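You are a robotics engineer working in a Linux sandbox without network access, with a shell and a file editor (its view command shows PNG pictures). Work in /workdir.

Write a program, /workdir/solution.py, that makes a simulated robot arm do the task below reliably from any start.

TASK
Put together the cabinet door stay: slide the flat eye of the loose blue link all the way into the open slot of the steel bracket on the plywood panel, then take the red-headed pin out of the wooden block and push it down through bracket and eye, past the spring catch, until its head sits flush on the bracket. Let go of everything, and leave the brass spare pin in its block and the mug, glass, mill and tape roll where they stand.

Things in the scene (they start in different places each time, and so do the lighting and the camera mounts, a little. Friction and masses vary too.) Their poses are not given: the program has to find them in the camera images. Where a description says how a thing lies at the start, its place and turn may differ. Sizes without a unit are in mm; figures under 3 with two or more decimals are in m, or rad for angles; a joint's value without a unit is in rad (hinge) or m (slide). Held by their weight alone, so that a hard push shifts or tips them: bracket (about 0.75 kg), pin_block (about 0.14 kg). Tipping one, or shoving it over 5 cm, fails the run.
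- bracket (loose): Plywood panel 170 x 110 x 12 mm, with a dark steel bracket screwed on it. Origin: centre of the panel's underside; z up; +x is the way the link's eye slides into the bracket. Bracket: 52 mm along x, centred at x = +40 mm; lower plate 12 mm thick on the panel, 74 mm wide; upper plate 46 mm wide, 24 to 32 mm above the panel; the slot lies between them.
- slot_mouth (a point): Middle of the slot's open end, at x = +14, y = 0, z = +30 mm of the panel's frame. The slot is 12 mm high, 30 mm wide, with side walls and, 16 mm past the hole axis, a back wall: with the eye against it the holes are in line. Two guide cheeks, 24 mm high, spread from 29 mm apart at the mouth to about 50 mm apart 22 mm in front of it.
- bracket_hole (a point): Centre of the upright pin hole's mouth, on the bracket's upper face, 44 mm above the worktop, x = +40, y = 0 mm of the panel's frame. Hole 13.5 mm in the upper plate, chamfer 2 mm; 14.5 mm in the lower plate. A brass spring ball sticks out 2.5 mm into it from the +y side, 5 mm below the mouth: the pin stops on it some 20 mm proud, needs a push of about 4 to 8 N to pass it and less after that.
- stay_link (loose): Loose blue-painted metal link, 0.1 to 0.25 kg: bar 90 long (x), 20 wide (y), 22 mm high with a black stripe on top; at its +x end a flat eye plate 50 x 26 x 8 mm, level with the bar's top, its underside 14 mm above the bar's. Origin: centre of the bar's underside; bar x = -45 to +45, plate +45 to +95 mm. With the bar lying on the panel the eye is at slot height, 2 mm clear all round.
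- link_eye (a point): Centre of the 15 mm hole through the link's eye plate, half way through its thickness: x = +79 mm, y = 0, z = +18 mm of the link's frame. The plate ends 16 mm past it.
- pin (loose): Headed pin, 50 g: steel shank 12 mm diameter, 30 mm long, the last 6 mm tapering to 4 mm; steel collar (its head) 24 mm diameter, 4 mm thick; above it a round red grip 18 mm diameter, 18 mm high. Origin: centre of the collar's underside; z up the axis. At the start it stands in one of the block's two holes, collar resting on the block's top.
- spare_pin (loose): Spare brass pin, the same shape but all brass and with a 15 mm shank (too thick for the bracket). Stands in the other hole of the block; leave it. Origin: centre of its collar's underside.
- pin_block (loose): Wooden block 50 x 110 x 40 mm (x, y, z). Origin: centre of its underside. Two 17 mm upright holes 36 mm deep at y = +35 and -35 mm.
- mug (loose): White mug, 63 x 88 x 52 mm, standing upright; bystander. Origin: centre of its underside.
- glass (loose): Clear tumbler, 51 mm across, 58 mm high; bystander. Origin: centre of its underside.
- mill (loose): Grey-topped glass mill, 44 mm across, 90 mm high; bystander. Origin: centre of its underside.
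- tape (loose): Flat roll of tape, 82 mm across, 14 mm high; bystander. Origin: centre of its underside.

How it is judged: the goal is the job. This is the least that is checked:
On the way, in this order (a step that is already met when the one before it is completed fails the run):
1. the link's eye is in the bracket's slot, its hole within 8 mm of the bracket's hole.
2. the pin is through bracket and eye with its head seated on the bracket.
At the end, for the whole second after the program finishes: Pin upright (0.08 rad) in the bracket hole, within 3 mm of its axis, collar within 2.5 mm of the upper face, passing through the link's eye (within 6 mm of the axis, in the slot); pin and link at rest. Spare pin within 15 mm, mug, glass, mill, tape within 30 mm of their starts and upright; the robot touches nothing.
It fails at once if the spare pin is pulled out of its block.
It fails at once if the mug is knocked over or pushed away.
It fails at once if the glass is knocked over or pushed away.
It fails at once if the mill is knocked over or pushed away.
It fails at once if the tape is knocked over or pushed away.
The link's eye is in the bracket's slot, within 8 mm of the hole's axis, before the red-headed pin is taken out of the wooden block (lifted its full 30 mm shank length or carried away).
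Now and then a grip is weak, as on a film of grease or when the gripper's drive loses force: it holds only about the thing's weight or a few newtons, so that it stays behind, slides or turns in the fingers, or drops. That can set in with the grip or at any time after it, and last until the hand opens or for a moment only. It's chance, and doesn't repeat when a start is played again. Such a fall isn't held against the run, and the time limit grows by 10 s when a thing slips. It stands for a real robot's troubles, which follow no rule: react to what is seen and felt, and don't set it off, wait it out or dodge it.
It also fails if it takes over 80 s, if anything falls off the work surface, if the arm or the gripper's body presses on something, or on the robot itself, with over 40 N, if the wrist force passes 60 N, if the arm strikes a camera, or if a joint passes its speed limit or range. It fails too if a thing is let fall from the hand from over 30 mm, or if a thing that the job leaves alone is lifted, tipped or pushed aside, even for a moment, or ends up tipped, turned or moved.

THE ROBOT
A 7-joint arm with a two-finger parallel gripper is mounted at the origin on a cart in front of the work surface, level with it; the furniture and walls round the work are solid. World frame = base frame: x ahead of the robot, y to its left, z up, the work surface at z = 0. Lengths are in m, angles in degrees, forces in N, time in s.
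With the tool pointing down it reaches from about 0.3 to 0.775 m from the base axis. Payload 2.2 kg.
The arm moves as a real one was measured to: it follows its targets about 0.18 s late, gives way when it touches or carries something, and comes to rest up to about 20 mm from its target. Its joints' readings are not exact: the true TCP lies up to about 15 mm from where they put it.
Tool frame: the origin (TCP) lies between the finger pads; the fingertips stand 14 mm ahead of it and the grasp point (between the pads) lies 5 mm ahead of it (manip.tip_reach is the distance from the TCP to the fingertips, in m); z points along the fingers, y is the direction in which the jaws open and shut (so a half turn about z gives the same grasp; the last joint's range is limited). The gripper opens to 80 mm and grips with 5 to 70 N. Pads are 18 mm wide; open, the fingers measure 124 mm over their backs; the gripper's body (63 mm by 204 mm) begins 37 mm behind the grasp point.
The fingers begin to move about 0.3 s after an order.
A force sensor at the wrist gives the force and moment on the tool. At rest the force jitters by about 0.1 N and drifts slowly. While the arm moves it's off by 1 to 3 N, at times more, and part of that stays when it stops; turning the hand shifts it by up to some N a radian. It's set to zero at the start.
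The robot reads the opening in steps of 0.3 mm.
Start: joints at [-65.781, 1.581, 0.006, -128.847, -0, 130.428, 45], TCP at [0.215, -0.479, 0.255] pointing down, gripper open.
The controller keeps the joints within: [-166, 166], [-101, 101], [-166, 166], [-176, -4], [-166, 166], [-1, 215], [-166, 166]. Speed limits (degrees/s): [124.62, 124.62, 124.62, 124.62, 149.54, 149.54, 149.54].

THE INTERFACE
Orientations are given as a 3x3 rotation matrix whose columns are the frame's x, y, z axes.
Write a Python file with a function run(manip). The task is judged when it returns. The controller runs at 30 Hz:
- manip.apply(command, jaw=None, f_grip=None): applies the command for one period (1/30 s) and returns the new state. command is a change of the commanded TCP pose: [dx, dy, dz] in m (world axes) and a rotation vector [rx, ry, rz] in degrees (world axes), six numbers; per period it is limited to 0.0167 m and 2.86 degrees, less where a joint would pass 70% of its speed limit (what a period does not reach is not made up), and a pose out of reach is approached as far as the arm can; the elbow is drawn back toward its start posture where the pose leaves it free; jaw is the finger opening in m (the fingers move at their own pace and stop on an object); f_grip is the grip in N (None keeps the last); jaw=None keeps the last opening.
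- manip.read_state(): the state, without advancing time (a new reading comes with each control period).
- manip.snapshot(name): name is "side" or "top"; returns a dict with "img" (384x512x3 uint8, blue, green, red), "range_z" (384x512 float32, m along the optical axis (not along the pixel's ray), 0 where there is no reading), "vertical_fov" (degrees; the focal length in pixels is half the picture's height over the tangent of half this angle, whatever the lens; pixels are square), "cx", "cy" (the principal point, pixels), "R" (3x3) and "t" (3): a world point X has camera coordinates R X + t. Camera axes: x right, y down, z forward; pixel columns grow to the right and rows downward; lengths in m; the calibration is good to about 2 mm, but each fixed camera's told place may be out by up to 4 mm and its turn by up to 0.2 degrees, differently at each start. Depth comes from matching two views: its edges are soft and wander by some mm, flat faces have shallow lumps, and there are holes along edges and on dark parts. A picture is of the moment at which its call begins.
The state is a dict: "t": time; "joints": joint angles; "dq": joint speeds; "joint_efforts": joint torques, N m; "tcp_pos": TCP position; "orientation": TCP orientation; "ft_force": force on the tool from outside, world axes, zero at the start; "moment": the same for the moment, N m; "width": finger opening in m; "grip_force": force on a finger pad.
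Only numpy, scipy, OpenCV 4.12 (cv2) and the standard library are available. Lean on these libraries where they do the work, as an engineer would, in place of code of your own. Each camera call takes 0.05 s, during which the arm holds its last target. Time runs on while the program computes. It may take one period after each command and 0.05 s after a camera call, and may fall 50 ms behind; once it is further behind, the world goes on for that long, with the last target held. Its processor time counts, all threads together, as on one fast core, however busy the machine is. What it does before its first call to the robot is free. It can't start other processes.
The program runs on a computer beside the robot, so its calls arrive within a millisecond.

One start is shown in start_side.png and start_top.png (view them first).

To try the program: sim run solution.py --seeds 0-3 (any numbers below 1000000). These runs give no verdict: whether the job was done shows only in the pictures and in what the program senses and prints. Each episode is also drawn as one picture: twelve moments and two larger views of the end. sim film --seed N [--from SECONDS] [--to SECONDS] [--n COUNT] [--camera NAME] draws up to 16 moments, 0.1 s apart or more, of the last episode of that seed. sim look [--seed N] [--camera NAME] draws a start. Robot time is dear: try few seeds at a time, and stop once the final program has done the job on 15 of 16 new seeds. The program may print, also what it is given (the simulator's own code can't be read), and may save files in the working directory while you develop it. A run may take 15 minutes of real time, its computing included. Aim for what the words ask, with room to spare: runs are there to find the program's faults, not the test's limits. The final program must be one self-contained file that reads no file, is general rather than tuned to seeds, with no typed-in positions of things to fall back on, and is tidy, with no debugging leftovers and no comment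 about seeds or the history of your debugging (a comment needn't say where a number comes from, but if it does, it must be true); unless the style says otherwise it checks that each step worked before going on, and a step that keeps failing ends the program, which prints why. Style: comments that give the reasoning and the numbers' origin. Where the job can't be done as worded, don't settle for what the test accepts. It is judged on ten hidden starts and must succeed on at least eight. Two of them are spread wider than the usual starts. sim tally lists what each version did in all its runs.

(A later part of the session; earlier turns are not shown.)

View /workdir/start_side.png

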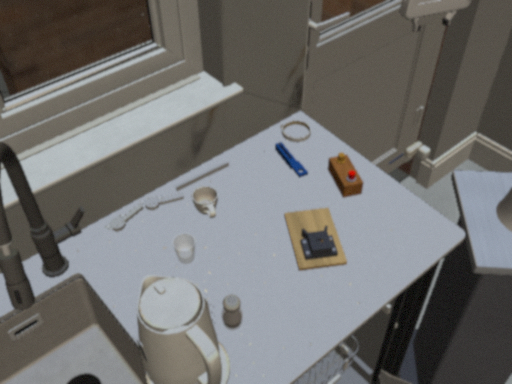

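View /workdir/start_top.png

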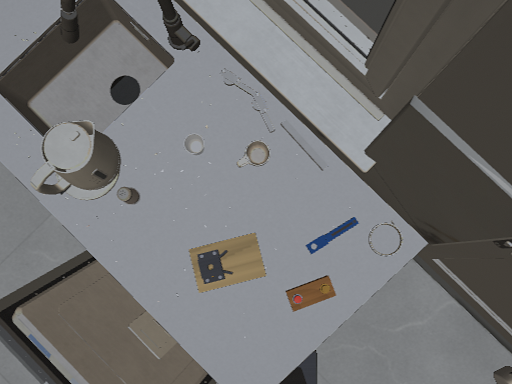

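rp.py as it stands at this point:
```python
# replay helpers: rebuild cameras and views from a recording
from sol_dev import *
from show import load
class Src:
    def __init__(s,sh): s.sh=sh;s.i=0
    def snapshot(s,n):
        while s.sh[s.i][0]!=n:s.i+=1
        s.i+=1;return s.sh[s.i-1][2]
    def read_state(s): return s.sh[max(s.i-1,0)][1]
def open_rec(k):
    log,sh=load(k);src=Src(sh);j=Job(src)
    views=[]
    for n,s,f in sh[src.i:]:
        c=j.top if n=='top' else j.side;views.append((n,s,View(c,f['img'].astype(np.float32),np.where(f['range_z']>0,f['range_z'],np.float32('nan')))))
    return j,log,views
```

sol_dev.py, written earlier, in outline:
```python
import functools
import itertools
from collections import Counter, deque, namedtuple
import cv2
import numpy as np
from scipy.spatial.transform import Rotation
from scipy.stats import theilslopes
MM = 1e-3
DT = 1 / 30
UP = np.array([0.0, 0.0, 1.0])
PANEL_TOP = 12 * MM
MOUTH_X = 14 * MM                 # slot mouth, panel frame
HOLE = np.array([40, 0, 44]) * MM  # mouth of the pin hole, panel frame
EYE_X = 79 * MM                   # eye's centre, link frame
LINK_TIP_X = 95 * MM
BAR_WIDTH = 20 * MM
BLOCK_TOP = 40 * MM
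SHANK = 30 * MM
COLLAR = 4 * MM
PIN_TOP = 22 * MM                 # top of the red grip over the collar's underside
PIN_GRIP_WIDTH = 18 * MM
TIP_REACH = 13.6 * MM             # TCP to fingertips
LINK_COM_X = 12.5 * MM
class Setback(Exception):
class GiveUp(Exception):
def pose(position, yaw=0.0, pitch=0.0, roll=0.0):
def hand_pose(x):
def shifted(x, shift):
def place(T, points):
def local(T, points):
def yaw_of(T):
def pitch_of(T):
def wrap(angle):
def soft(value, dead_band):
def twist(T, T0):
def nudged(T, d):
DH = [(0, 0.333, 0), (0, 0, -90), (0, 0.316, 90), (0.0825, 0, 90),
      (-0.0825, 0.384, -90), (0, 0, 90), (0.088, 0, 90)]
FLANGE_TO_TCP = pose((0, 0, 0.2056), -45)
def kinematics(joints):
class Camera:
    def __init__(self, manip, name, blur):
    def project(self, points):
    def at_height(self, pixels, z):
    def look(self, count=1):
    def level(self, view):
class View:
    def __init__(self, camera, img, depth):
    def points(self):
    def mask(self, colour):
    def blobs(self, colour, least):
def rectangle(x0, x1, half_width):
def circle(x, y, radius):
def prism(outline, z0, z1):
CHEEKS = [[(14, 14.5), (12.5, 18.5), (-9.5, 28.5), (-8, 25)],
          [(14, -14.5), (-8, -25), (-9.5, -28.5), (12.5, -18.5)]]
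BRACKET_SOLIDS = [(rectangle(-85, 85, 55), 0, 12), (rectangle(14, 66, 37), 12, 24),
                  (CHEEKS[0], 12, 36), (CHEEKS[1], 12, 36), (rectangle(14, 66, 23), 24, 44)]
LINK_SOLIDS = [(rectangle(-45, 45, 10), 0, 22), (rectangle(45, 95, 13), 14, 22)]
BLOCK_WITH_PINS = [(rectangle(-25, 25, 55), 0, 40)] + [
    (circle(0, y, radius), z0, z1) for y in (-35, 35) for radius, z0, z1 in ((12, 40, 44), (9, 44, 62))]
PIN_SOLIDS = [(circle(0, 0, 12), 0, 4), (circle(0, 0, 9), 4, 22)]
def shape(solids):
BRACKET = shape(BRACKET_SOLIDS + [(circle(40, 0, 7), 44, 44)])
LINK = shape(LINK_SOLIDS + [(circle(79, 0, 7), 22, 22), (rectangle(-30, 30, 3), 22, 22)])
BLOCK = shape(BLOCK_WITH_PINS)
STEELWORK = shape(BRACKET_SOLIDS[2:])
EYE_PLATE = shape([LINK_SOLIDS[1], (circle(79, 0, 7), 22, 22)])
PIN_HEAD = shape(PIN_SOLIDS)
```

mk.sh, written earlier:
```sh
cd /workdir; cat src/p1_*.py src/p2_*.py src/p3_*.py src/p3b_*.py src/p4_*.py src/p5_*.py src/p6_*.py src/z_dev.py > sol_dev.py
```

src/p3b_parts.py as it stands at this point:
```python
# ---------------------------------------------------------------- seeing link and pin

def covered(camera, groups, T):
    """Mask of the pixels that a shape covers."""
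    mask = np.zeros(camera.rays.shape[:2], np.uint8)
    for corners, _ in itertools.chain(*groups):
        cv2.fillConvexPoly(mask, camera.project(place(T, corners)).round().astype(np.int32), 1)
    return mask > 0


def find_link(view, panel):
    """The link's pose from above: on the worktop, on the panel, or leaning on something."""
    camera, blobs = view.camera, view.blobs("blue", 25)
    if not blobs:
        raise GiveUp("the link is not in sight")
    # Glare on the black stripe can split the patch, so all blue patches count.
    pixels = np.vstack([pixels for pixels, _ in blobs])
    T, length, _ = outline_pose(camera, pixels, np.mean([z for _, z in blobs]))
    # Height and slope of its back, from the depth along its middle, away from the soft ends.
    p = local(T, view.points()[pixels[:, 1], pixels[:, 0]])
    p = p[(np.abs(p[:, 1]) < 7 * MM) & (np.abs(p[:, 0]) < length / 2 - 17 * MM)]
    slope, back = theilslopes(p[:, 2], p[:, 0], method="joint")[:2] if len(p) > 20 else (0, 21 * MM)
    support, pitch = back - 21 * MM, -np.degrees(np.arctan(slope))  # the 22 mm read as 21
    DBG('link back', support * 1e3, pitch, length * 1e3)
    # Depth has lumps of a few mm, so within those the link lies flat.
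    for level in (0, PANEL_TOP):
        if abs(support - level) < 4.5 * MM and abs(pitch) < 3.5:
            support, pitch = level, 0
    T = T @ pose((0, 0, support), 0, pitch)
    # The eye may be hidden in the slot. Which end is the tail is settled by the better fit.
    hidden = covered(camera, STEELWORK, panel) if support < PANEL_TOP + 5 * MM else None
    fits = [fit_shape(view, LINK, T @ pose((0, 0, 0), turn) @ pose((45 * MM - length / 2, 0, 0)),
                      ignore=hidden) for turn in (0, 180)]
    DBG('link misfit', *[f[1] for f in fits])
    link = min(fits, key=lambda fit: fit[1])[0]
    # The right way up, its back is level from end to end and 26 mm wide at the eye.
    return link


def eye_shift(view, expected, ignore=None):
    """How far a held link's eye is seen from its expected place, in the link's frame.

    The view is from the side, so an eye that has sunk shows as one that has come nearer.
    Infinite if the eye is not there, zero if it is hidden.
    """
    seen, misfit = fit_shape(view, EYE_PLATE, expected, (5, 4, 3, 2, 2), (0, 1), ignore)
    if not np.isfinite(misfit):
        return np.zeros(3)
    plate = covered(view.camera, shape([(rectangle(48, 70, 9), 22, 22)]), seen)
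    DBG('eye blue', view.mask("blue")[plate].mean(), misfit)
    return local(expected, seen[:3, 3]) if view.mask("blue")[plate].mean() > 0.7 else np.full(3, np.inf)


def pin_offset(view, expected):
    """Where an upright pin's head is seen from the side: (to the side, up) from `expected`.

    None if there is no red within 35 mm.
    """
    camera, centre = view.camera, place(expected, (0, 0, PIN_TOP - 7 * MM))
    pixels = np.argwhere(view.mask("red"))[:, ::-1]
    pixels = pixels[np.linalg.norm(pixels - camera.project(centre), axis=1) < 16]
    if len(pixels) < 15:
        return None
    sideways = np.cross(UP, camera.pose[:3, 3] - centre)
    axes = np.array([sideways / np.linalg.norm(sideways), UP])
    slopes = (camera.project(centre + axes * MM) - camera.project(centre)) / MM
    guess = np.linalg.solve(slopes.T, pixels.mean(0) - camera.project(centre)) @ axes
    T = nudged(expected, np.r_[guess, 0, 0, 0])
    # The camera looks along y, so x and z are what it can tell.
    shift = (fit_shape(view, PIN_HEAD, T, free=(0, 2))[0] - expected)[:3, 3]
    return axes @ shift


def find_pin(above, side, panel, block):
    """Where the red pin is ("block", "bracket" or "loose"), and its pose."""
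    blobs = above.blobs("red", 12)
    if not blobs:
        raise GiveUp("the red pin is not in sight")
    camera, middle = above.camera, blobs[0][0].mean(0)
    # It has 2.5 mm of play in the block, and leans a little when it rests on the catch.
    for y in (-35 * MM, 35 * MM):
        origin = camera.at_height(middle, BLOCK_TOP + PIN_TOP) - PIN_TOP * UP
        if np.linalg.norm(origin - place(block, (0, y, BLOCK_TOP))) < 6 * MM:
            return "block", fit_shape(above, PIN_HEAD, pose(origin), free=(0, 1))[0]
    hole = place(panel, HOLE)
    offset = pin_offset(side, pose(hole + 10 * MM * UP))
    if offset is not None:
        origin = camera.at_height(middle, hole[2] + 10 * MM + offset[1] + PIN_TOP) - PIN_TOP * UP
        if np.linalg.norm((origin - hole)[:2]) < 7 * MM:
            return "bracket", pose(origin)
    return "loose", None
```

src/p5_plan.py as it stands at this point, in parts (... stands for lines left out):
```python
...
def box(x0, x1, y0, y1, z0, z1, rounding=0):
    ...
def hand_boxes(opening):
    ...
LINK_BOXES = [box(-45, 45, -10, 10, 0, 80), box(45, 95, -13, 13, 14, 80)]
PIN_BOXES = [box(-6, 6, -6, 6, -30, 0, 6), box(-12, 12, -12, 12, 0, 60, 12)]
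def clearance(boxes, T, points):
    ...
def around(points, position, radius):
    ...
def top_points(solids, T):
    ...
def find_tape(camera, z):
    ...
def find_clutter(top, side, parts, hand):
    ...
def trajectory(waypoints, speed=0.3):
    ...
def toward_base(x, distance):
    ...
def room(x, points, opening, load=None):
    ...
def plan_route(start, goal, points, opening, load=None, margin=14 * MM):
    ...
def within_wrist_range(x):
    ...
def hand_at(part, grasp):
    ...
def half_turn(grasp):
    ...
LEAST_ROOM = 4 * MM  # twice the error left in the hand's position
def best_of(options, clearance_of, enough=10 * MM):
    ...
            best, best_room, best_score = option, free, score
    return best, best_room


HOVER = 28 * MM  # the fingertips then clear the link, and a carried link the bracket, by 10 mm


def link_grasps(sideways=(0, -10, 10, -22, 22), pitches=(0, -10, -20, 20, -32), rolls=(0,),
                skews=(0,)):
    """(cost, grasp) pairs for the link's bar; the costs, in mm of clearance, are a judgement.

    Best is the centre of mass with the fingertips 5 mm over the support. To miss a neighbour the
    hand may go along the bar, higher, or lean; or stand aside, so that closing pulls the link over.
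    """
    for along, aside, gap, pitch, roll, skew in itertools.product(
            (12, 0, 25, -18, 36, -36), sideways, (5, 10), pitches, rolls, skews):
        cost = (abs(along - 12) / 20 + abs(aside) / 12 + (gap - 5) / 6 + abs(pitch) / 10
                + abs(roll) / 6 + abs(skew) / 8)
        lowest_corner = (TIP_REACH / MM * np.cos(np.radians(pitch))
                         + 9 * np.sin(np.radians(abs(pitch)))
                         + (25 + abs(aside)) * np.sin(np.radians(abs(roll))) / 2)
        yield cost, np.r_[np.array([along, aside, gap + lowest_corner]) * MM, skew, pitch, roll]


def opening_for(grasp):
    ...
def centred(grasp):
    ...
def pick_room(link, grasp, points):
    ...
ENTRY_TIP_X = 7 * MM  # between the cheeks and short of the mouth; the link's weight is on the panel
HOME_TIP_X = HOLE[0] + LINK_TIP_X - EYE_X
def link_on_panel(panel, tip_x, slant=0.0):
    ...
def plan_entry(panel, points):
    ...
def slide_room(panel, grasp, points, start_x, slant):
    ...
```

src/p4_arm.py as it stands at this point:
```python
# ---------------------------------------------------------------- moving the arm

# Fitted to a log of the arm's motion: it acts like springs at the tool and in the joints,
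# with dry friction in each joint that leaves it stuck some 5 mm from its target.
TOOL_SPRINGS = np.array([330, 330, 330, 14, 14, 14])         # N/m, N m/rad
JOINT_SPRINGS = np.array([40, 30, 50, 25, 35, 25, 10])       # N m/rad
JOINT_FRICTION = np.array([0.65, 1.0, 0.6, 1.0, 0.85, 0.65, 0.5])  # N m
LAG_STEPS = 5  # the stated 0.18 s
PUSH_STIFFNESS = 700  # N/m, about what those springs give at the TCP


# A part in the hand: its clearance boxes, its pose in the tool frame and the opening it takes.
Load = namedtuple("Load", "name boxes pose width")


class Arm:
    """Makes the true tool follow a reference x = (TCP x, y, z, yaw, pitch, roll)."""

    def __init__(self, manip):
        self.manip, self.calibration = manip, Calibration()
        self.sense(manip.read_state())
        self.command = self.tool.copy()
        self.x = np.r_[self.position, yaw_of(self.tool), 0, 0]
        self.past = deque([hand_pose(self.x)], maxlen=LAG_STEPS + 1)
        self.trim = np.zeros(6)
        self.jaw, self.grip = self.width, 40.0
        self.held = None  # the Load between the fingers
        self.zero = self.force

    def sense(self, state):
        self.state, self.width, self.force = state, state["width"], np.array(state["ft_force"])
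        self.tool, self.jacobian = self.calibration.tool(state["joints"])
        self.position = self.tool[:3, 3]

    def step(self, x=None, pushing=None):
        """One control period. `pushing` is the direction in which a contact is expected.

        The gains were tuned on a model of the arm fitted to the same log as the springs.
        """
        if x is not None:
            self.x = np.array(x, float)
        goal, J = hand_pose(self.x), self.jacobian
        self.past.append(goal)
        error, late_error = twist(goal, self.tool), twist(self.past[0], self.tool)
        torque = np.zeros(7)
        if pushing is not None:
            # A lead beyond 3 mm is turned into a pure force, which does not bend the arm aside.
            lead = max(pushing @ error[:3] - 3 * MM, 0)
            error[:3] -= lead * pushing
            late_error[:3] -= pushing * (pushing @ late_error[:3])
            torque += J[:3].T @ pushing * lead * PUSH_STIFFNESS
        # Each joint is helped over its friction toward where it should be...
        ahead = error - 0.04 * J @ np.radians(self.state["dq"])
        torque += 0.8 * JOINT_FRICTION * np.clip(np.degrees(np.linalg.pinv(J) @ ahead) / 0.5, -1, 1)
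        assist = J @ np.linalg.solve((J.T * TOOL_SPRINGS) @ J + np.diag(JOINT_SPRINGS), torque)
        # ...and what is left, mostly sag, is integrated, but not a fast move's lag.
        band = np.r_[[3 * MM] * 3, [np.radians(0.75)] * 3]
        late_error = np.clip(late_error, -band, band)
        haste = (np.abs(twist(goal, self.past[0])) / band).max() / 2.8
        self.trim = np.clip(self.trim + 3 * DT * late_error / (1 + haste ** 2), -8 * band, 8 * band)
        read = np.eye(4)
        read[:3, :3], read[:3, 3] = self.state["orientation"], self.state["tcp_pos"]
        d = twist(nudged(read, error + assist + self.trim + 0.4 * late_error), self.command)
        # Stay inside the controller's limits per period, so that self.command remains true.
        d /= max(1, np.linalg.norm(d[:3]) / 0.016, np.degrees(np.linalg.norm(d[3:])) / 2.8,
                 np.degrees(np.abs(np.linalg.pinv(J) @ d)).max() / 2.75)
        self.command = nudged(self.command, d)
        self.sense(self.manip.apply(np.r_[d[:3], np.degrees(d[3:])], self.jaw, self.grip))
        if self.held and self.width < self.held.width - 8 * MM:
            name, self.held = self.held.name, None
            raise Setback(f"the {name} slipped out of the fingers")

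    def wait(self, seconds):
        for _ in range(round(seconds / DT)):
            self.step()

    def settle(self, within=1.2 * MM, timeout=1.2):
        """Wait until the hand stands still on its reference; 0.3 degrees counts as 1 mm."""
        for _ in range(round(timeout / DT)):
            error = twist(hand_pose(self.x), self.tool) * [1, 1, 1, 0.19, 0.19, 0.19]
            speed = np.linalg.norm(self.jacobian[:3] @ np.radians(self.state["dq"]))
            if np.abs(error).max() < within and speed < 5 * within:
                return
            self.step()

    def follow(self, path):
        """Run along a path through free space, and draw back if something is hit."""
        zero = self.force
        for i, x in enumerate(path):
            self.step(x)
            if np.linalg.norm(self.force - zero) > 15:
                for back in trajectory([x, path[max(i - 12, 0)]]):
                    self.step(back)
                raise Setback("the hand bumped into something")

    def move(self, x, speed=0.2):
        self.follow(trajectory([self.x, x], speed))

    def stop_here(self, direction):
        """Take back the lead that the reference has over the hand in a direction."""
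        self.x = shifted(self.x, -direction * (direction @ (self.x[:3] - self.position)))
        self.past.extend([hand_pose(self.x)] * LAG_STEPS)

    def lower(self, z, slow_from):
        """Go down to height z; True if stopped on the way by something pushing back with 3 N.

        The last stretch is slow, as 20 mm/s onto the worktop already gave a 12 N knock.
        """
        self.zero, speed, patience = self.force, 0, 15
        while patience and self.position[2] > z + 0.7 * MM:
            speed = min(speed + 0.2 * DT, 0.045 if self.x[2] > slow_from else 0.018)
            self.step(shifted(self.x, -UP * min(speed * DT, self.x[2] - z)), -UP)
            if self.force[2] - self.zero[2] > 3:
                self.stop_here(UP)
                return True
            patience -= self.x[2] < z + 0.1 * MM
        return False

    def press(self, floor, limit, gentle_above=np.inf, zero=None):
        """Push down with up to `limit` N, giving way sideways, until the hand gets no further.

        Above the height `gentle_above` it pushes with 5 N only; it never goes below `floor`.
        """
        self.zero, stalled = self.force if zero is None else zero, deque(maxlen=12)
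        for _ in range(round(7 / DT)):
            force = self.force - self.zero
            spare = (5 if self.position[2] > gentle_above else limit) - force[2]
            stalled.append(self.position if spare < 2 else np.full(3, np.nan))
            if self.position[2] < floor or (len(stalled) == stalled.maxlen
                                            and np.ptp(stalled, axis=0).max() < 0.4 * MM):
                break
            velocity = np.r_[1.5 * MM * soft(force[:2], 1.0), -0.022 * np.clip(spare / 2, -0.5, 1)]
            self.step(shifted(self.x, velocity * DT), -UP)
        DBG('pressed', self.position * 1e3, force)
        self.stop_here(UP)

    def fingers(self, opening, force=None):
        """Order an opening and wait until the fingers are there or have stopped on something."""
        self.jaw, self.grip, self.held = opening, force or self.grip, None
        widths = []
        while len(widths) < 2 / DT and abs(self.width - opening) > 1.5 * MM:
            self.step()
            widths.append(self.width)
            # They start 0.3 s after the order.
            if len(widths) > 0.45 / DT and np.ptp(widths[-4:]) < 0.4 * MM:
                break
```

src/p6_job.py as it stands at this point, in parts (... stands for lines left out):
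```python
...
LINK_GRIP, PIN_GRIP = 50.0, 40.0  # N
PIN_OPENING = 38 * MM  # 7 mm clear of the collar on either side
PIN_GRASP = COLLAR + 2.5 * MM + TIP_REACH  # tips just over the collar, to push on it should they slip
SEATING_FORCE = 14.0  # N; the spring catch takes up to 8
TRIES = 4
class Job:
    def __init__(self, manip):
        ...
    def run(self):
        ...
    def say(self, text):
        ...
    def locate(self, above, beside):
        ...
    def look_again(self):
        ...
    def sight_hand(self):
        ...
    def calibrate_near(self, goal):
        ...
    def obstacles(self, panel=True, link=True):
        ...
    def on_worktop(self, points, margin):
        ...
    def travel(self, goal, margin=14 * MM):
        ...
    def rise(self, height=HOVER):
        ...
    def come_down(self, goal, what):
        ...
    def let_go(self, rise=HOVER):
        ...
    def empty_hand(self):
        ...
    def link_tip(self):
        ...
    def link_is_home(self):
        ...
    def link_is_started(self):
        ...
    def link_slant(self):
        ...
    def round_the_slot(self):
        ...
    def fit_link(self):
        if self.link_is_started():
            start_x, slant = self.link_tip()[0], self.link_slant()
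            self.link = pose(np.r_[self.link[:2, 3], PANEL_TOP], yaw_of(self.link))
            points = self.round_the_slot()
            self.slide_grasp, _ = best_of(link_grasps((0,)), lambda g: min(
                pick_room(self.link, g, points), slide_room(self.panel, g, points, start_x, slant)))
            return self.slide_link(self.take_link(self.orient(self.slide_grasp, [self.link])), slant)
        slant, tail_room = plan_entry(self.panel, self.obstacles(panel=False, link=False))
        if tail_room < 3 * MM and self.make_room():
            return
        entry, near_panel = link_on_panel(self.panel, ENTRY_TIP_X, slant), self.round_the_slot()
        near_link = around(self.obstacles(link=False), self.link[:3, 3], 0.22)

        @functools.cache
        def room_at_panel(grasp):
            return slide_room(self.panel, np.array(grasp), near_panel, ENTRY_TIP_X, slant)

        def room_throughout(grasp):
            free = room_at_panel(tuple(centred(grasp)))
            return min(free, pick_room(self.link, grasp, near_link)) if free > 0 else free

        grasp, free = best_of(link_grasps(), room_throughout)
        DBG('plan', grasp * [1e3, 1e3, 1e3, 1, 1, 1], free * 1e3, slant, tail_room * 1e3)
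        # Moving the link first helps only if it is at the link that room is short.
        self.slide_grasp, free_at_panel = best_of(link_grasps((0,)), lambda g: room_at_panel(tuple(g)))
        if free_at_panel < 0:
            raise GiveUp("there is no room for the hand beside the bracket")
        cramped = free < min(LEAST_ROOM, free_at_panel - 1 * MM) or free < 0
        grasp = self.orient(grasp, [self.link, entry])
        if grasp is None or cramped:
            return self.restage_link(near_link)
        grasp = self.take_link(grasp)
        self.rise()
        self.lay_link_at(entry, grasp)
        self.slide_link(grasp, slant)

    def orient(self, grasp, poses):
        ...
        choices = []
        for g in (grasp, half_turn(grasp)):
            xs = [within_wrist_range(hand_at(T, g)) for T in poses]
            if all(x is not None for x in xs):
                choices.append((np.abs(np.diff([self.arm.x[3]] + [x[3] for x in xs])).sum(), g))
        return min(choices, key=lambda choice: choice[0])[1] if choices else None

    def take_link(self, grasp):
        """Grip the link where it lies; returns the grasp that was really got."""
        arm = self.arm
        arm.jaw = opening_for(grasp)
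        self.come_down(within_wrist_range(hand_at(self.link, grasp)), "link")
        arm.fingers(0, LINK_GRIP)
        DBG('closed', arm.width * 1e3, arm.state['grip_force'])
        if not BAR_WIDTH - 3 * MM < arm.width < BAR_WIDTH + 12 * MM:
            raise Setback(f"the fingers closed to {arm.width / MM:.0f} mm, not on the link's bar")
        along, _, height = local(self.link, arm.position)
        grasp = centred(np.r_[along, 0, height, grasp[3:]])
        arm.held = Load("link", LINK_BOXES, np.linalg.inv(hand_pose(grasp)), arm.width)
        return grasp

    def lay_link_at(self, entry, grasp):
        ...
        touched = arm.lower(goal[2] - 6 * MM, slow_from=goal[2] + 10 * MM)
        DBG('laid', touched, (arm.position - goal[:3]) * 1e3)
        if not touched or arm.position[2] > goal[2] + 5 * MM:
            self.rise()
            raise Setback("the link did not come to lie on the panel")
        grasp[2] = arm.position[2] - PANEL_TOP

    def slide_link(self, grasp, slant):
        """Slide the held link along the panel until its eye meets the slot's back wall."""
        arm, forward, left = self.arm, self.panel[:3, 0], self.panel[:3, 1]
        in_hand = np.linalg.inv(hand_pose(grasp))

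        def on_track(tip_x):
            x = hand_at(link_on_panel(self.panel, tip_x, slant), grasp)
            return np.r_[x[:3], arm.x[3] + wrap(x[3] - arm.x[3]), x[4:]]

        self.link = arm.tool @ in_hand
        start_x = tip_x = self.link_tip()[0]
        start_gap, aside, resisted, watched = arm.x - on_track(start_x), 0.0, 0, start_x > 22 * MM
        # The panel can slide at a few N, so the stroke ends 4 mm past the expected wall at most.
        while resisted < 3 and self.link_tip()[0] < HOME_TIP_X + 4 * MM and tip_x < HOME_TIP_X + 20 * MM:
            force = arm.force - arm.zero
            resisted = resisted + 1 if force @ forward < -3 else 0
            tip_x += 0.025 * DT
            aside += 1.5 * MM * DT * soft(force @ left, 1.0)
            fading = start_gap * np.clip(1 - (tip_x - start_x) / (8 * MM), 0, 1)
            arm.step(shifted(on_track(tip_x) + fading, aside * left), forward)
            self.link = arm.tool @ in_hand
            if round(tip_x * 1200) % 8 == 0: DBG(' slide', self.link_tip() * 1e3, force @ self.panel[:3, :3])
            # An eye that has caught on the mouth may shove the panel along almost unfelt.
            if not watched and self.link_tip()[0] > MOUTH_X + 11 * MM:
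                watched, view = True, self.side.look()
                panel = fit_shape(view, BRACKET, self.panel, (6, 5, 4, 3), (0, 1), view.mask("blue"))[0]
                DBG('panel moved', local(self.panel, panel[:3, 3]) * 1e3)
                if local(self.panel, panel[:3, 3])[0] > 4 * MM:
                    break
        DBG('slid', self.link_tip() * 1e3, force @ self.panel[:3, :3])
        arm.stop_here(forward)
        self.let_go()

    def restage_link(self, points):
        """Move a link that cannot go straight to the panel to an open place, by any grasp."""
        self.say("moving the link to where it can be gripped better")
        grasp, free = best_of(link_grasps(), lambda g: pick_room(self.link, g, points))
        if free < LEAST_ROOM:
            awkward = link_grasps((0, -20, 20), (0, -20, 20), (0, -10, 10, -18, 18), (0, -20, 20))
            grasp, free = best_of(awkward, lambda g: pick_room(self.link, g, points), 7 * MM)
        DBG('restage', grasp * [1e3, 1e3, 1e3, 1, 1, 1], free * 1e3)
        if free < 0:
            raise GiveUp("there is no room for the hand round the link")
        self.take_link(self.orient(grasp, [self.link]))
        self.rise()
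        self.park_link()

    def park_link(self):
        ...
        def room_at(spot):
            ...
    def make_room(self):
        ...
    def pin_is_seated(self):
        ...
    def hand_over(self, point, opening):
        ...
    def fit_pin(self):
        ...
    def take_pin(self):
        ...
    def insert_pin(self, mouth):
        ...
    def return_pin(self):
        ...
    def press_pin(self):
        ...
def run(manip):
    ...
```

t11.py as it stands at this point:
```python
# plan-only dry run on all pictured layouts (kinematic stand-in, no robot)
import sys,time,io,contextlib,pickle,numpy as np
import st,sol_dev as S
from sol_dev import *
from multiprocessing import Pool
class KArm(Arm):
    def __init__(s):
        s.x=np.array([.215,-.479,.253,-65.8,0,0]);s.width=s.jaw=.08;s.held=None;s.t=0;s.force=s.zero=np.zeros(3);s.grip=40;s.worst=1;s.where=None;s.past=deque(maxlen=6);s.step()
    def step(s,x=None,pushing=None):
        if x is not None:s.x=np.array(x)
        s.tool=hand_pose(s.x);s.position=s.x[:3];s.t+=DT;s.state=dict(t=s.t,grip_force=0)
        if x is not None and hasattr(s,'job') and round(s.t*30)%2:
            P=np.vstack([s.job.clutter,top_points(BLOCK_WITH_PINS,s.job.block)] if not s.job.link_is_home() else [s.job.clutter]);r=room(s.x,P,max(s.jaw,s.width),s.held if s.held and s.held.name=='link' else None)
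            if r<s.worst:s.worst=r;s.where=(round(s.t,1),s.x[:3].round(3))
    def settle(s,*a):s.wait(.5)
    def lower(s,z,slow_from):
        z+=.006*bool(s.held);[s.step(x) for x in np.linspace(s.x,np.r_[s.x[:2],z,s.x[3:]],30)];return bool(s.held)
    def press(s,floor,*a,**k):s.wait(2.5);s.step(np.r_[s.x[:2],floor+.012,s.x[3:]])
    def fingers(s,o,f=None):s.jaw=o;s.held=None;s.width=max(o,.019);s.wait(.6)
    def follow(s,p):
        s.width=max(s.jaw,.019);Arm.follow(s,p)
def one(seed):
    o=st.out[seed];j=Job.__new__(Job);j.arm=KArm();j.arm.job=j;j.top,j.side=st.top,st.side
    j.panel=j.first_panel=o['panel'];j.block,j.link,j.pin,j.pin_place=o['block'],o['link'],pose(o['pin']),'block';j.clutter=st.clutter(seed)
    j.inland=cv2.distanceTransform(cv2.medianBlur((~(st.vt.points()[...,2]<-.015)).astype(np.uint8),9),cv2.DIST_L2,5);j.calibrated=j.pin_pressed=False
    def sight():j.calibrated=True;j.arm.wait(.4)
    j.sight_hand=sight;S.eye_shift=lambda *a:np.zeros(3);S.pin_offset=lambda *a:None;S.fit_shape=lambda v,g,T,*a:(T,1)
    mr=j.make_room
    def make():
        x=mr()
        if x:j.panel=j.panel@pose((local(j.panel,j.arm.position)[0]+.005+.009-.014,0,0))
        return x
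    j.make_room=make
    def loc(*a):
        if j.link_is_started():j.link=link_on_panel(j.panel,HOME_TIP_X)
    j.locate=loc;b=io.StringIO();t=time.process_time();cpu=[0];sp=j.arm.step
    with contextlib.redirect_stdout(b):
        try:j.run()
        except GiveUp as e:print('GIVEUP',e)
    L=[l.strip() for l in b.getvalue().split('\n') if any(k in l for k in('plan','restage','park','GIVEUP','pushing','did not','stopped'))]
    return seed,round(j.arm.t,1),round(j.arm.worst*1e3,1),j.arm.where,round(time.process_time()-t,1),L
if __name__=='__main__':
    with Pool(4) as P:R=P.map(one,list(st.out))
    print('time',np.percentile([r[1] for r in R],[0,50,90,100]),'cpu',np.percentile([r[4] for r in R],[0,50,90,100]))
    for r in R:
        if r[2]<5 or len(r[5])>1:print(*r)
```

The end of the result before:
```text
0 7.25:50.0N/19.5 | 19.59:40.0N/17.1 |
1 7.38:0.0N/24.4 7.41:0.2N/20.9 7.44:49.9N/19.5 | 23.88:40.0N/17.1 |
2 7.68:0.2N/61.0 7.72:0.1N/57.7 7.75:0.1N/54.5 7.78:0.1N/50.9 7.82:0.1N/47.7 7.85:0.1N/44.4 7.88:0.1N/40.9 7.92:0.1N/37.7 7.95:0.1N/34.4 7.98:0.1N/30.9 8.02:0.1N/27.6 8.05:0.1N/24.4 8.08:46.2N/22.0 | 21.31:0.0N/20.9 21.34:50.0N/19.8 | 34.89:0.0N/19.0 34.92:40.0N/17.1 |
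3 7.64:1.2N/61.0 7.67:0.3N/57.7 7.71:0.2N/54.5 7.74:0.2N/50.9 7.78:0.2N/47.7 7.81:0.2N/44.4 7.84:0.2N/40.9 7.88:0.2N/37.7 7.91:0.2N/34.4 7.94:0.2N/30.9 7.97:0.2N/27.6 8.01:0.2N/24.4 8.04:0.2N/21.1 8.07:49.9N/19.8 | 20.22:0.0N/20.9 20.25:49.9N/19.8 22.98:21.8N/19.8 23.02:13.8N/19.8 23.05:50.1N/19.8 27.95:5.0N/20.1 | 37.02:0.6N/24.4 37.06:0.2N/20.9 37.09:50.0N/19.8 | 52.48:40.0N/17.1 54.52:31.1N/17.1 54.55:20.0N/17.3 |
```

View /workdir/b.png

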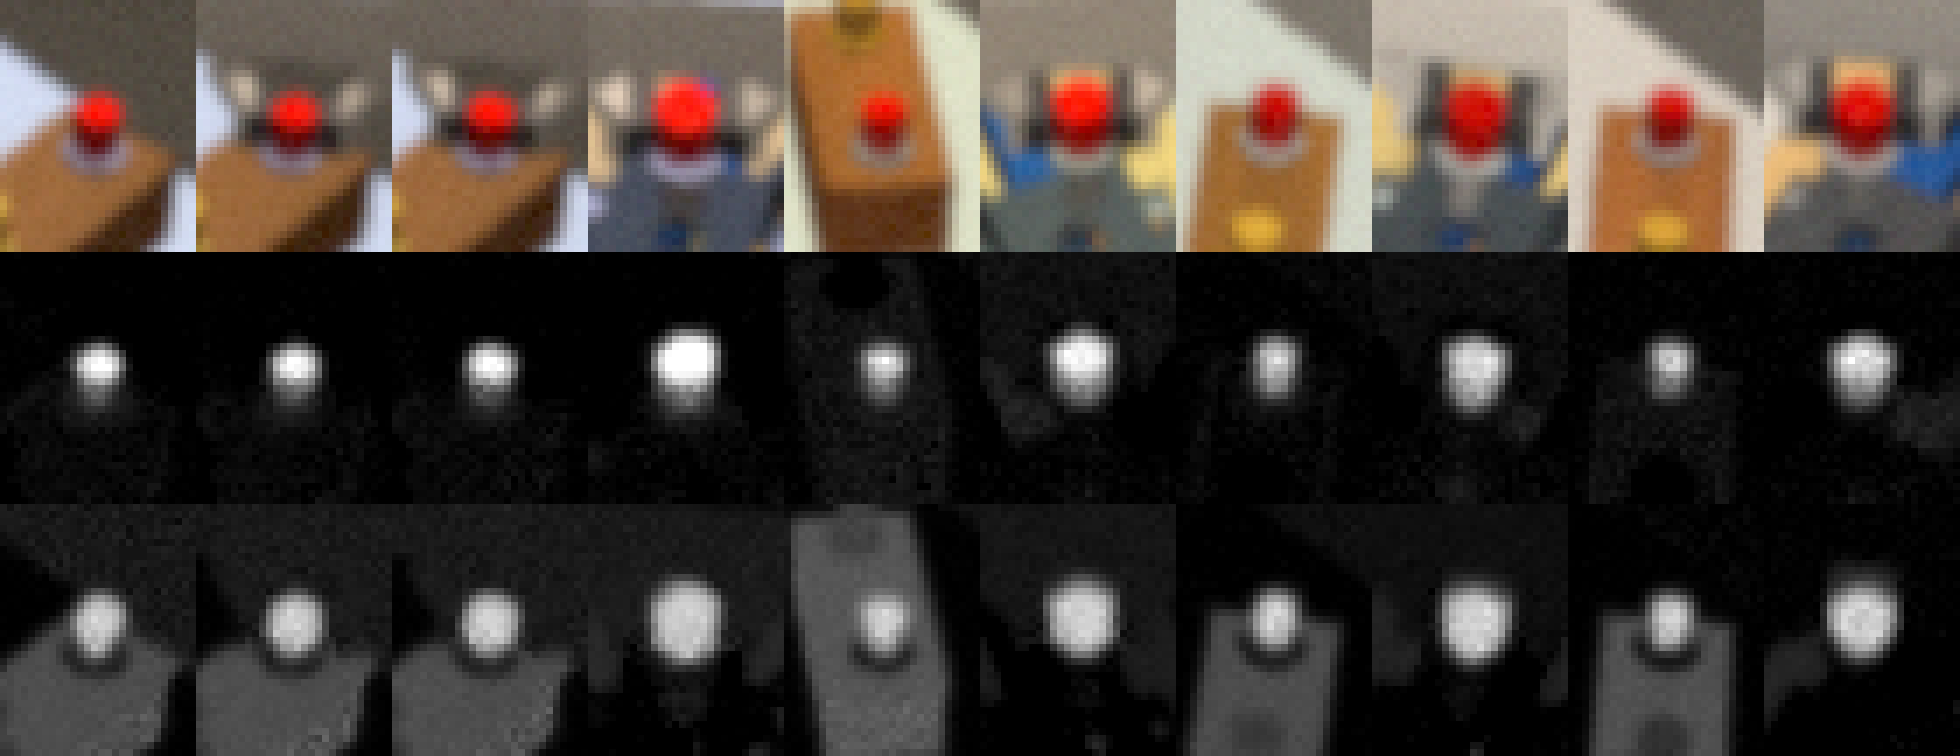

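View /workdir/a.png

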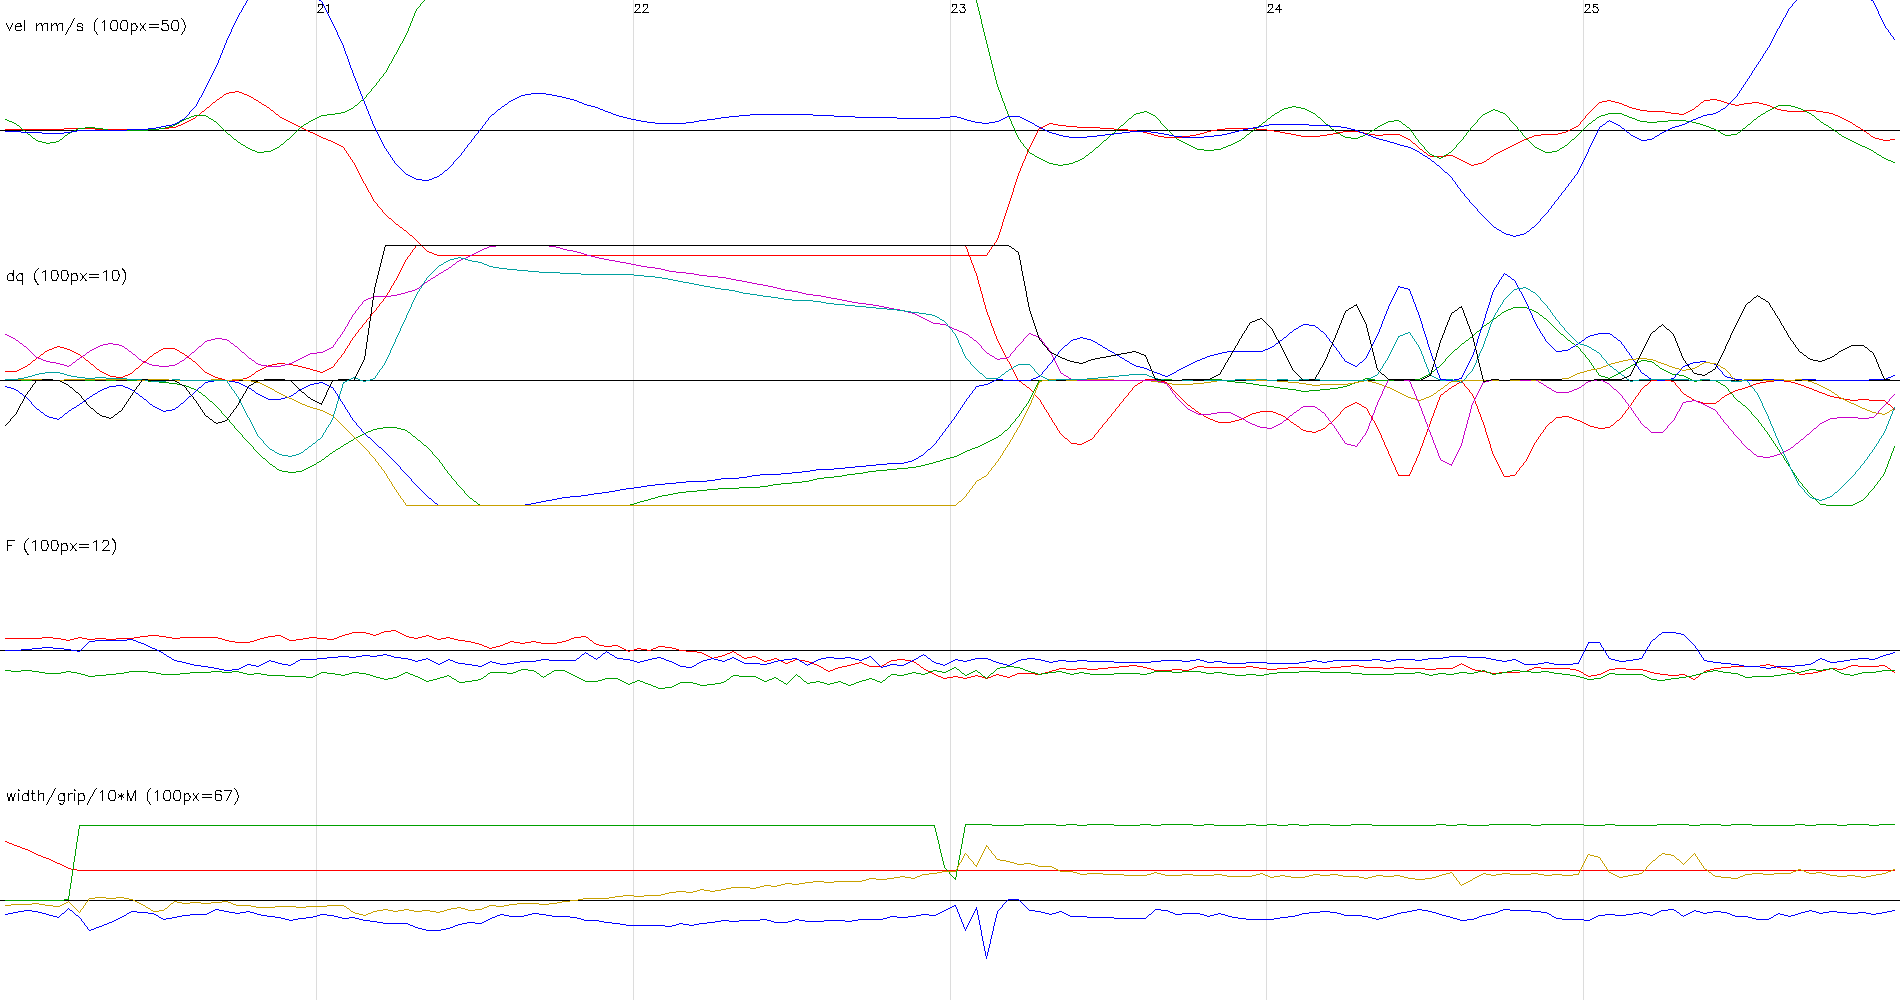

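```bash
cd /workdir; python3 - <<'E'
s=open('src/p3b_parts.py').read()
a=s.index("def eye_shift(");b=s.index("def find_pin(")
s=s[:a]+'''def eye_shift(view, expected, hidden=None):
    """How far the link's eye is seen from its expected place, in the link's frame, or None.

    The view is from the side, so an eye that has sunk shows as one that has come nearer.
    """
    camera = view.camera

    def front_end(mask):
        if hidden is not None:
            mask = mask & ~hidden
        p = local(expected, camera.at_height(np.argwhere(mask)[:, ::-1], expected[2, 3] + 20 * MM))
        p = p[(np.abs(p[:, 0] - EYE_X) < 55 * MM) & (np.abs(p[:, 1]) < 35 * MM)]
        if len(p) < 60:
            return None
        x = np.percentile(p[:, 0], 98)
        return np.array([x, p[p[:, 0] > x - 35 * MM, 1].mean(), 0])

    seen, drawn = front_end(view.mask("blue")), front_end(covered(camera, EYE_PLATE, expected))
    if seen is None or drawn is None:
        return None
    link, misfit = fit_shape(view, EYE_PLATE, expected @ pose(seen - drawn), free=(0, 1), ignore=hidden)
    DBG('eye', (seen - drawn) * 1e3, local(expected, link[:3, 3]) * 1e3, misfit)
    # Compared with where the slot's back wall was then felt, the fit reads 1.5 mm long.
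    return local(expected, link[:3, 3]) - (1.5 * MM, 0, 0)


def pin_offset(view, expected):
    """Where the pin's red head is seen from the side: (sideways, up) from `expected`, or None."""
    camera, centre = view.camera, place(expected, (0, 0, (COLLAR + PIN_TOP) / 2))
    _, g, r = cv2.split(view.img / camera.white)
    # Redness as a share of the brightness is alike on the lit top and the shaded side: about
    # 0.8, against 0.35 for the block's wood.
    pixels = np.argwhere(r - g > 0.52 * (r + 0.1))[:, ::-1]
    pixels = pixels[np.linalg.norm(pixels - camera.project(centre), axis=1) < 16]
    if len(pixels) < 15:
        return None
    sideways = np.cross(UP, camera.pose[:3, 3] - centre)
    axes = np.array([sideways / np.linalg.norm(sideways), UP])
    slopes = (camera.project(centre + axes * MM) - camera.project(centre)) / MM
    return np.linalg.solve(slopes.T, pixels.mean(0) - camera.project(centre))


'''+s[b:]
open('src/p3b_parts.py','w').write(s)

s=open('src/p5_plan.py').read()
s=s.replace("(12, 0, 25, -18, 36, -36), sideways","(10, 0, 24, -18, 36, -36), sideways")
s=s.replace("cost = (abs(along - 12) / 20 +","cost = (0.9 * np.sqrt(abs(along - 10)) +")
s=s.replace("def link_grasps(sideways=(0, -10, 10, -22, 22), pitches","def link_grasps(sideways=(0, -10, 10, -22, 22), pitches")
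open('src/p5_plan.py','w').write(s)

s=open('src/p4_arm.py').read()
s=s.replace("def step(self, x=None, pushing=None):","def step(self, x=None, pushing=None, weight=0.0):")
s=s.replace('''        """One control period. `pushing` is the direction in which a contact is expected.

''','''        """One control period.

        `pushing` is the direction in which a contact is expected, `weight` a downward force in N.
''')
s=s.replace("        torque = np.zeros(7)\n","        torque = -J[2] * weight\n")
s=s.replace("min(speed * DT, self.x[2] - z)), -UP)","min(speed * DT, self.x[2] - z)))").replace("self.position[2] > z + 0.7 * MM","self.position[2] > z + 1 * MM")
open('src/p4_arm.py','w').write(s)

s=open('src/p6_job.py').read()
s=s.replace('''        grasp, free = best_of(link_grasps(), room_throughout)
''','''        # Pulled over by a finger away from its centre of mass, the link turns and wedges askew.
        square = [(cost, g) for cost, g in link_grasps() if not g[1] or abs(g[0] - LINK_COM_X) < 5 * MM]
        grasp, free = best_of(square, room_throughout)
''')
s=s.replace('''        grasp = self.take_link(grasp)
        self.rise()
        self.lay_link_at(entry, grasp)
        self.slide_link(grasp, slant)
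''','''        grasp = self.take_link(grasp)
        self.rise()
        self.slide_link(self.lay_link_at(entry, grasp), slant)
''')
a=s.index("    def take_link(");b=s.index("    def slide_link(")
s=s[:a]+'''    def take_link(self, grasp, slack=1.5 * MM):
        """Grip the link where it lies; returns the grasp that was really got."""
        self.arm.jaw = opening_for(grasp)
        self.come_down(within_wrist_range(hand_at(self.link, grasp)), "link")
        return self.close_on_link(grasp, slack)

    def close_on_link(self, grasp, slack=1.5 * MM):
        """An opening more than `slack` over the bar's width means that it sits askew."""
        arm = self.arm
        arm.fingers(0, LINK_GRIP)
        DBG('closed', arm.width * 1e3, arm.state['grip_force'])
        if not -3 * MM < arm.width - BAR_WIDTH < slack:
            raise Setback(f"the fingers closed to {arm.width / MM:.0f} mm, not squarely on the link")
        along, _, height = local(self.link, arm.position)
        grasp = centred(np.r_[along, 0, height, grasp[3:]])
        arm.held = Load("link", LINK_BOXES, np.linalg.inv(hand_pose(grasp)), arm.width)
        return grasp

    def lay_link_at(self, entry, grasp):
        """Carry the link to its place before the slot and lay it flat; returns the grasp."""
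        arm = self.arm
        goal = within_wrist_range(hand_at(entry, grasp))
        self.travel(shifted(goal, HOVER * UP))
        shift = eye_shift(self.sight_hand(), arm.tool @ arm.held.pose)
        # The cheeks leave 5 mm on either side. Lengthwise, a slipping link tips or sinks rather
        # than slides, and up to 20 mm of that at the eye is put right on the panel.
        if shift is None or abs(shift[1]) > 6 * MM or abs(shift[0]) > 20 * MM:
            raise Setback("the link has turned in the fingers")
        arm.settle()
        touched = arm.lower(goal[2] - 6 * MM, slow_from=goal[2] + 10 * MM + abs(shift[0]))
        early = arm.position[2] - goal[2]
        DBG('laid', touched, (arm.position - goal[:3]) * 1e3)
        if not touched or early > 5 * MM + abs(shift[0]):
            self.rise()
            raise Setback("the link did not come to lie on the panel")
        if abs(early) < 2.5 * MM and abs(shift[0]) < 3.5 * MM:
            return grasp + [0, 0, early, 0, 0, 0]
        self.say("the link has slipped a little: letting it settle on the panel and gripping again")
        arm.fingers(34 * MM)
        arm.lower(goal[2], slow_from=goal[2] + 6 * MM)
        shift = eye_shift(self.side.look(), entry, covered(self.side, STEELWORK, self.panel))
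        if shift is None or np.linalg.norm(shift) > 8 * MM:
            raise Setback("the link has not settled before the slot")
        self.link = entry @ pose(shift)
        return self.close_on_link(grasp)

'''+s[b:]
s=s.replace("self.take_link(self.orient(grasp, [self.link]))\n        self.rise()","self.take_link(self.orient(grasp, [self.link]), slack=12 * MM)\n        self.rise()")
s=s.replace("aside * left), forward)","aside * left), forward, weight=2.5)").replace("            arm.step(shifted(on_track","            # A little weight keeps the bar on the panel, and so the eye at the slot's height.\n            arm.step(shifted(on_track")
s=s.replace("resisted + 1 if force @ forward < -3 else 0","resisted + 1 if force @ forward < -4 else 0").replace("ends 4 mm past","ends 3 mm past").replace("< HOME_TIP_X + 4 * MM and tip_x","< HOME_TIP_X + 3 * MM and tip_x")
open('src/p6_job.py','w').write(s)
E
cat > src/y_lay.py <<'E'


_take = Job.take_pin
def _lay(self):
    _take(self)
    if getattr(self, 'laid', 0): return
    self.laid = 1; arm = self.arm
    r = np.random.default_rng(int(self.panel[0, 3] * 1e6)); pts = self.obstacles()
    for _ in range(500):
        p = self.pin[:3, 3] + r.uniform(.25, .8) * (self.panel[:3, 3] - self.pin[:3, 3]) + r.normal(0, .04, 3)
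        x = np.r_[p[:2], .052, r.uniform(0, 120), r.choice([-20, 20]), 0]
        if room(x, pts, .05, arm.held) > .02 and len(around(pts, x, .06)) == 0: break
    self.travel(shifted(x, .04 * UP)); arm.move(x); arm.settle(3 * MM); arm.fingers(.06); arm.wait(.3)
    raise Setback('TEST laid the pin down')
Job.take_pin = _lay
E
cat >> mk.sh <<'E'
cat src/p1_*.py src/p2_*.py src/p3_*.py src/p3b_*.py src/p4_*.py src/p5_*.py src/p6_*.py src/y_lay.py src/z_dev.py > sol_lay.py
E
sh mk.sh; cat > t13.py <<'E'
from rp import *
import sol_dev as S,sys
D=S.DBG
for k in sys.argv[1:]:
    S.DBG=lambda *a:None
    j,log,V=open_rec(k);sh=load(k)[1];S.DBG=D
    print(k,'block',pin_offset(View(j.side,sh[7][2]['img'].astype(np.float32),None),j.pin)*1e3,end=' ')
    pa=find_woodwork([v for n,s,v in V if n=='top'][-1])[0];top=find_pin([v for n,s,v in V if n=='top'][-1],[v for n,s,v in V if n=='side'][-1],pa,j.block)
    print('seated',pin_offset([v for n,s,v in V if n=='side'][-1],pose(place(pa,HOLE)))*1e3,(top[1][:3,3]-place(pa,HOLE))*1e3)
E
python3 t13.py 0 1 2 3; sed -i 's/def step(s,x=None,pushing=None)/def step(s,x=None,pushing=None,weight=0)/' t11.py; OMP_NUM_THREADS=1 python3 t11.py | cut -c1-200 | awk '{n++} $3<4 || $1=="time" ||/GIVEUP/; END{print n}'; sim run sol_lay.py --seeds 3-4 | grep -v ' slide '
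```

```text
0 block [0.2 6. ] seated [-1.3  4.5] [ 0.6 -1.3  4.6]
1 block [-0.5  5.7] seated [-1.6  3.4] [ 0.2 -0.9  3.4]
2 block [0.2 0.5] seated [-0.9  3.7] [ 1.5 -1.   3.7]
3 block [ 0.3 -0.2] seated [-0.8  3.8] [ 0.7 -0.9  3.8]
0.05334806442260742 6153
time [ 0.   30.9  40.21 45.6 ] cpu [0.2 1.  1.9 4.9]
48 29.2 3.5 (6.9, array([ 0.64, -0.12,  0.08])) 2.0 ['plan [10.   22.   25.86  0.   20.    0.  ] 5.3 15 15.3']
82 0.0 1000.0 None 0.2 ['plan [-36.    0.   26.3   0.  -32.    0. ] -2.9 0 39.3', 'GIVEUP there is no room for the hand beside the bracket']
103 30.2 2.1 (12.8, array([0.58, 0.22, 0.05])) 1.3 ['plan [-18.     0.    25.86   0.   -20.     0.  ] 6.5 0 1000.0']
25
seed 3: ran (29.92 s, 0.68 s of it while the program computed)
  peaks (forces smoothed over 0.04 s; joint_speed as a share of its limit): {'wrist_N': 4.94, 'joint_speed': 0.54}
  printed:
    0.54 link back 0.3 -3.2 139.5
    0.54 link misfit 15.4 6.5
    0.54 located [567.5 100.1  94.7] [ 563.3 -146.   178.2] [619.4 -43.7  -6. ] tip [-165.3 -133.3    0. ] block [-250.5   20.5   -4. ]
      0.0 s: sliding the link in
    0.79 plan [ 0.   0.  18.6  0.   0.   0. ] 10.6 0 57.9
    3.86 sight [ 2.7 -0.3 -9.5] [ 0.3 -1.1 -1.5] [2.5] [-3.6  2.7 -9.2  0.6  1.2  0.3]
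    5.39 sight [-0.2  0.1  0.2] [-4.7  1.8 -9.7  0.4  1.3  0.2]
    7.03 closed 19.8 49.9
    10.09 sight [-0.6  0.8  0.7] [-0.1 -0.7  0.5] [0.5] [-4.7  2.9 -8.4  0.4  1.2  0.4]
    10.09 eye [-3.5  0.1  0. ] [ 1.  -0.8 -0. ] 7.1
    12.32 laid True [-0.7  0.2  0.3]
    13.31 panel moved [ 0.9 -0.1  0. ]
    14.88 slid [59.8 -0.5 11.8] [-4.4  0.2  3.6]
    18.32 link back 10.7 -0.7 102.1
    18.32 link misfit 6.8 10.2
    18.32 located [566.7 107.7  94.8] [ 563.2 -146.1  178.2] [570.9  66.5  94.1] tip [53.6 -1.9 12. ] block [-258.1   20.7   -4. ]
     18.0 s: seating the pin
    20.27 sight [-0.2 -0.7  0.7] [ 0.1 -0.3  1.5] [2.4] [-3.   3.7 -8.7  0.7  1.1  0.4]
    22.23 closed 17.1 40.0 [-0.5 -0.2  0.4]
     26.0 s: TEST laid the pin down
    28.52 link back 10.6 -1.1 100.8
    28.52 link misfit 6.8 9.3
    28.52 located [566.7 107.7  94.8] [ 563.5 -146.   177.9] [570.9  66.3  94.1] tip [53.4 -1.9 12. ] loose None
     28.2 s: seating the pin
    Stopped: the pin lies loose.
    END 28.5 rec 4
seed 4: ran (40.61 s, 1.01 s of it while the program computed)
  peaks (forces smoothed over 0.04 s; joint_speed as a share of its limit): {'wrist_N': 5.52, 'joint_speed': 0.49}
  printed:
    0.59 link back 0.5 -1.3 139.5
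    0.59 link misfit 6.1 16.3
    0.65 located [599.8 138.9  65.8] [ 424.5    8.3 -150.6] [661.2 -63.9  60.1] tip [ -65.2 -148.6    0. ] block [-251.5   78.1   -4. ]
      0.0 s: sliding the link in
    0.93 plan [ 0.   0.  18.6  0.   0.   0. ] 15.5 0 1000.0
    3.96 sight [-1.5  0.2 -6.9] [-0.2 -1.3 -3.5] [1.2] [-8.4  3.2 -7.5  0.5  1.3  0.1]
    5.49 sight [ 0.2 -0.1 -0.3] [ 0. -0. -0.] [-0.8] [-8.8  2.6 -8.5  0.5  1.4  0. ]
    7.83 closed 19.8 49.8
    9.79 sight [ 0.   1.4 -0.1] [-0.2 -0.3  0.9] [-1.] [-9.   1.  -7.8  0.   1.4  0.1]
    9.79 eye [-1.2  1.7  0. ] [3.5 2.8 0. ] 7.5
    11.46 laid True [-1.1  0.2  3.1]
     11.5 s: the link has slipped a little: letting it settle on the panel and gripping again
    12.54 eye [-0.4 -0.6  0. ] [1.2 0.7 0. ] 5.7
    13.14 closed 19.8 50.0
    14.12 panel moved [ 0.1 -0.3  0. ]
    15.49 slid [59.   0.1 11.9] [-0.6  0.4 -0. ]
    19.03 link back 11.0 -2.3 129.8
    19.03 link misfit 5.1 16.1
    19.03 located [599.9 139.3  65.9] [ 424.5    8.3 -150.5] [573.1  74.9  66.6] tip [25.2 -0.7 12. ] block [-251.8   78.6   -4. ]
     18.7 s: sliding the link in
    21.66 sight [-0.2  0.5  0.1] [ 0.  -0.   0.5] [0.1] [-8.8  1.  -7.8 -0.   1.3  0.2]
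    23.23 closed 19.8 50.0
    24.89 slid [57.1  0.  11.8] [-4.7  0.4  3.4]
    28.48 link back 9.4 -3.8 98.7
    28.48 link misfit 5.9 7.5
    28.53 located [600.5 140.7  65.9] [ 424.5    8.3 -150.5] [585.4 105.3  66.2] tip [56.3 -0.2 15.4] block [-253.3   78.5   -4. ]
     28.1 s: seating the pin
    30.33 sight [-0.7  0.4 -0. ] [-0.3  0.  -0.5] [-1.1] [-9.4  2.3 -6.5  0.2  1.3  0.1]
    32.60 closed 17.1 40.0 [-0.3 -0.1 -0. ]
     36.3 s: TEST laid the pin down
    39.19 link back 10.3 -1.9 98.7
    39.19 link misfit 5.9 7.9
    39.19 located [600.6 140.7  65.9] [ 426.7    7.7 -148.7] [585.4 105.   66. ] tip [56.2 -0.7 12. ] loose None
     38.8 s: seating the pin
    Stopped: the pin lies loose.
    END 39.2 rec 5
seed 3 drawn, picture: /workdir/pics/film_8_3.png
seed 4 drawn, picture: /workdir/pics/film_8_4.png
2 run
```

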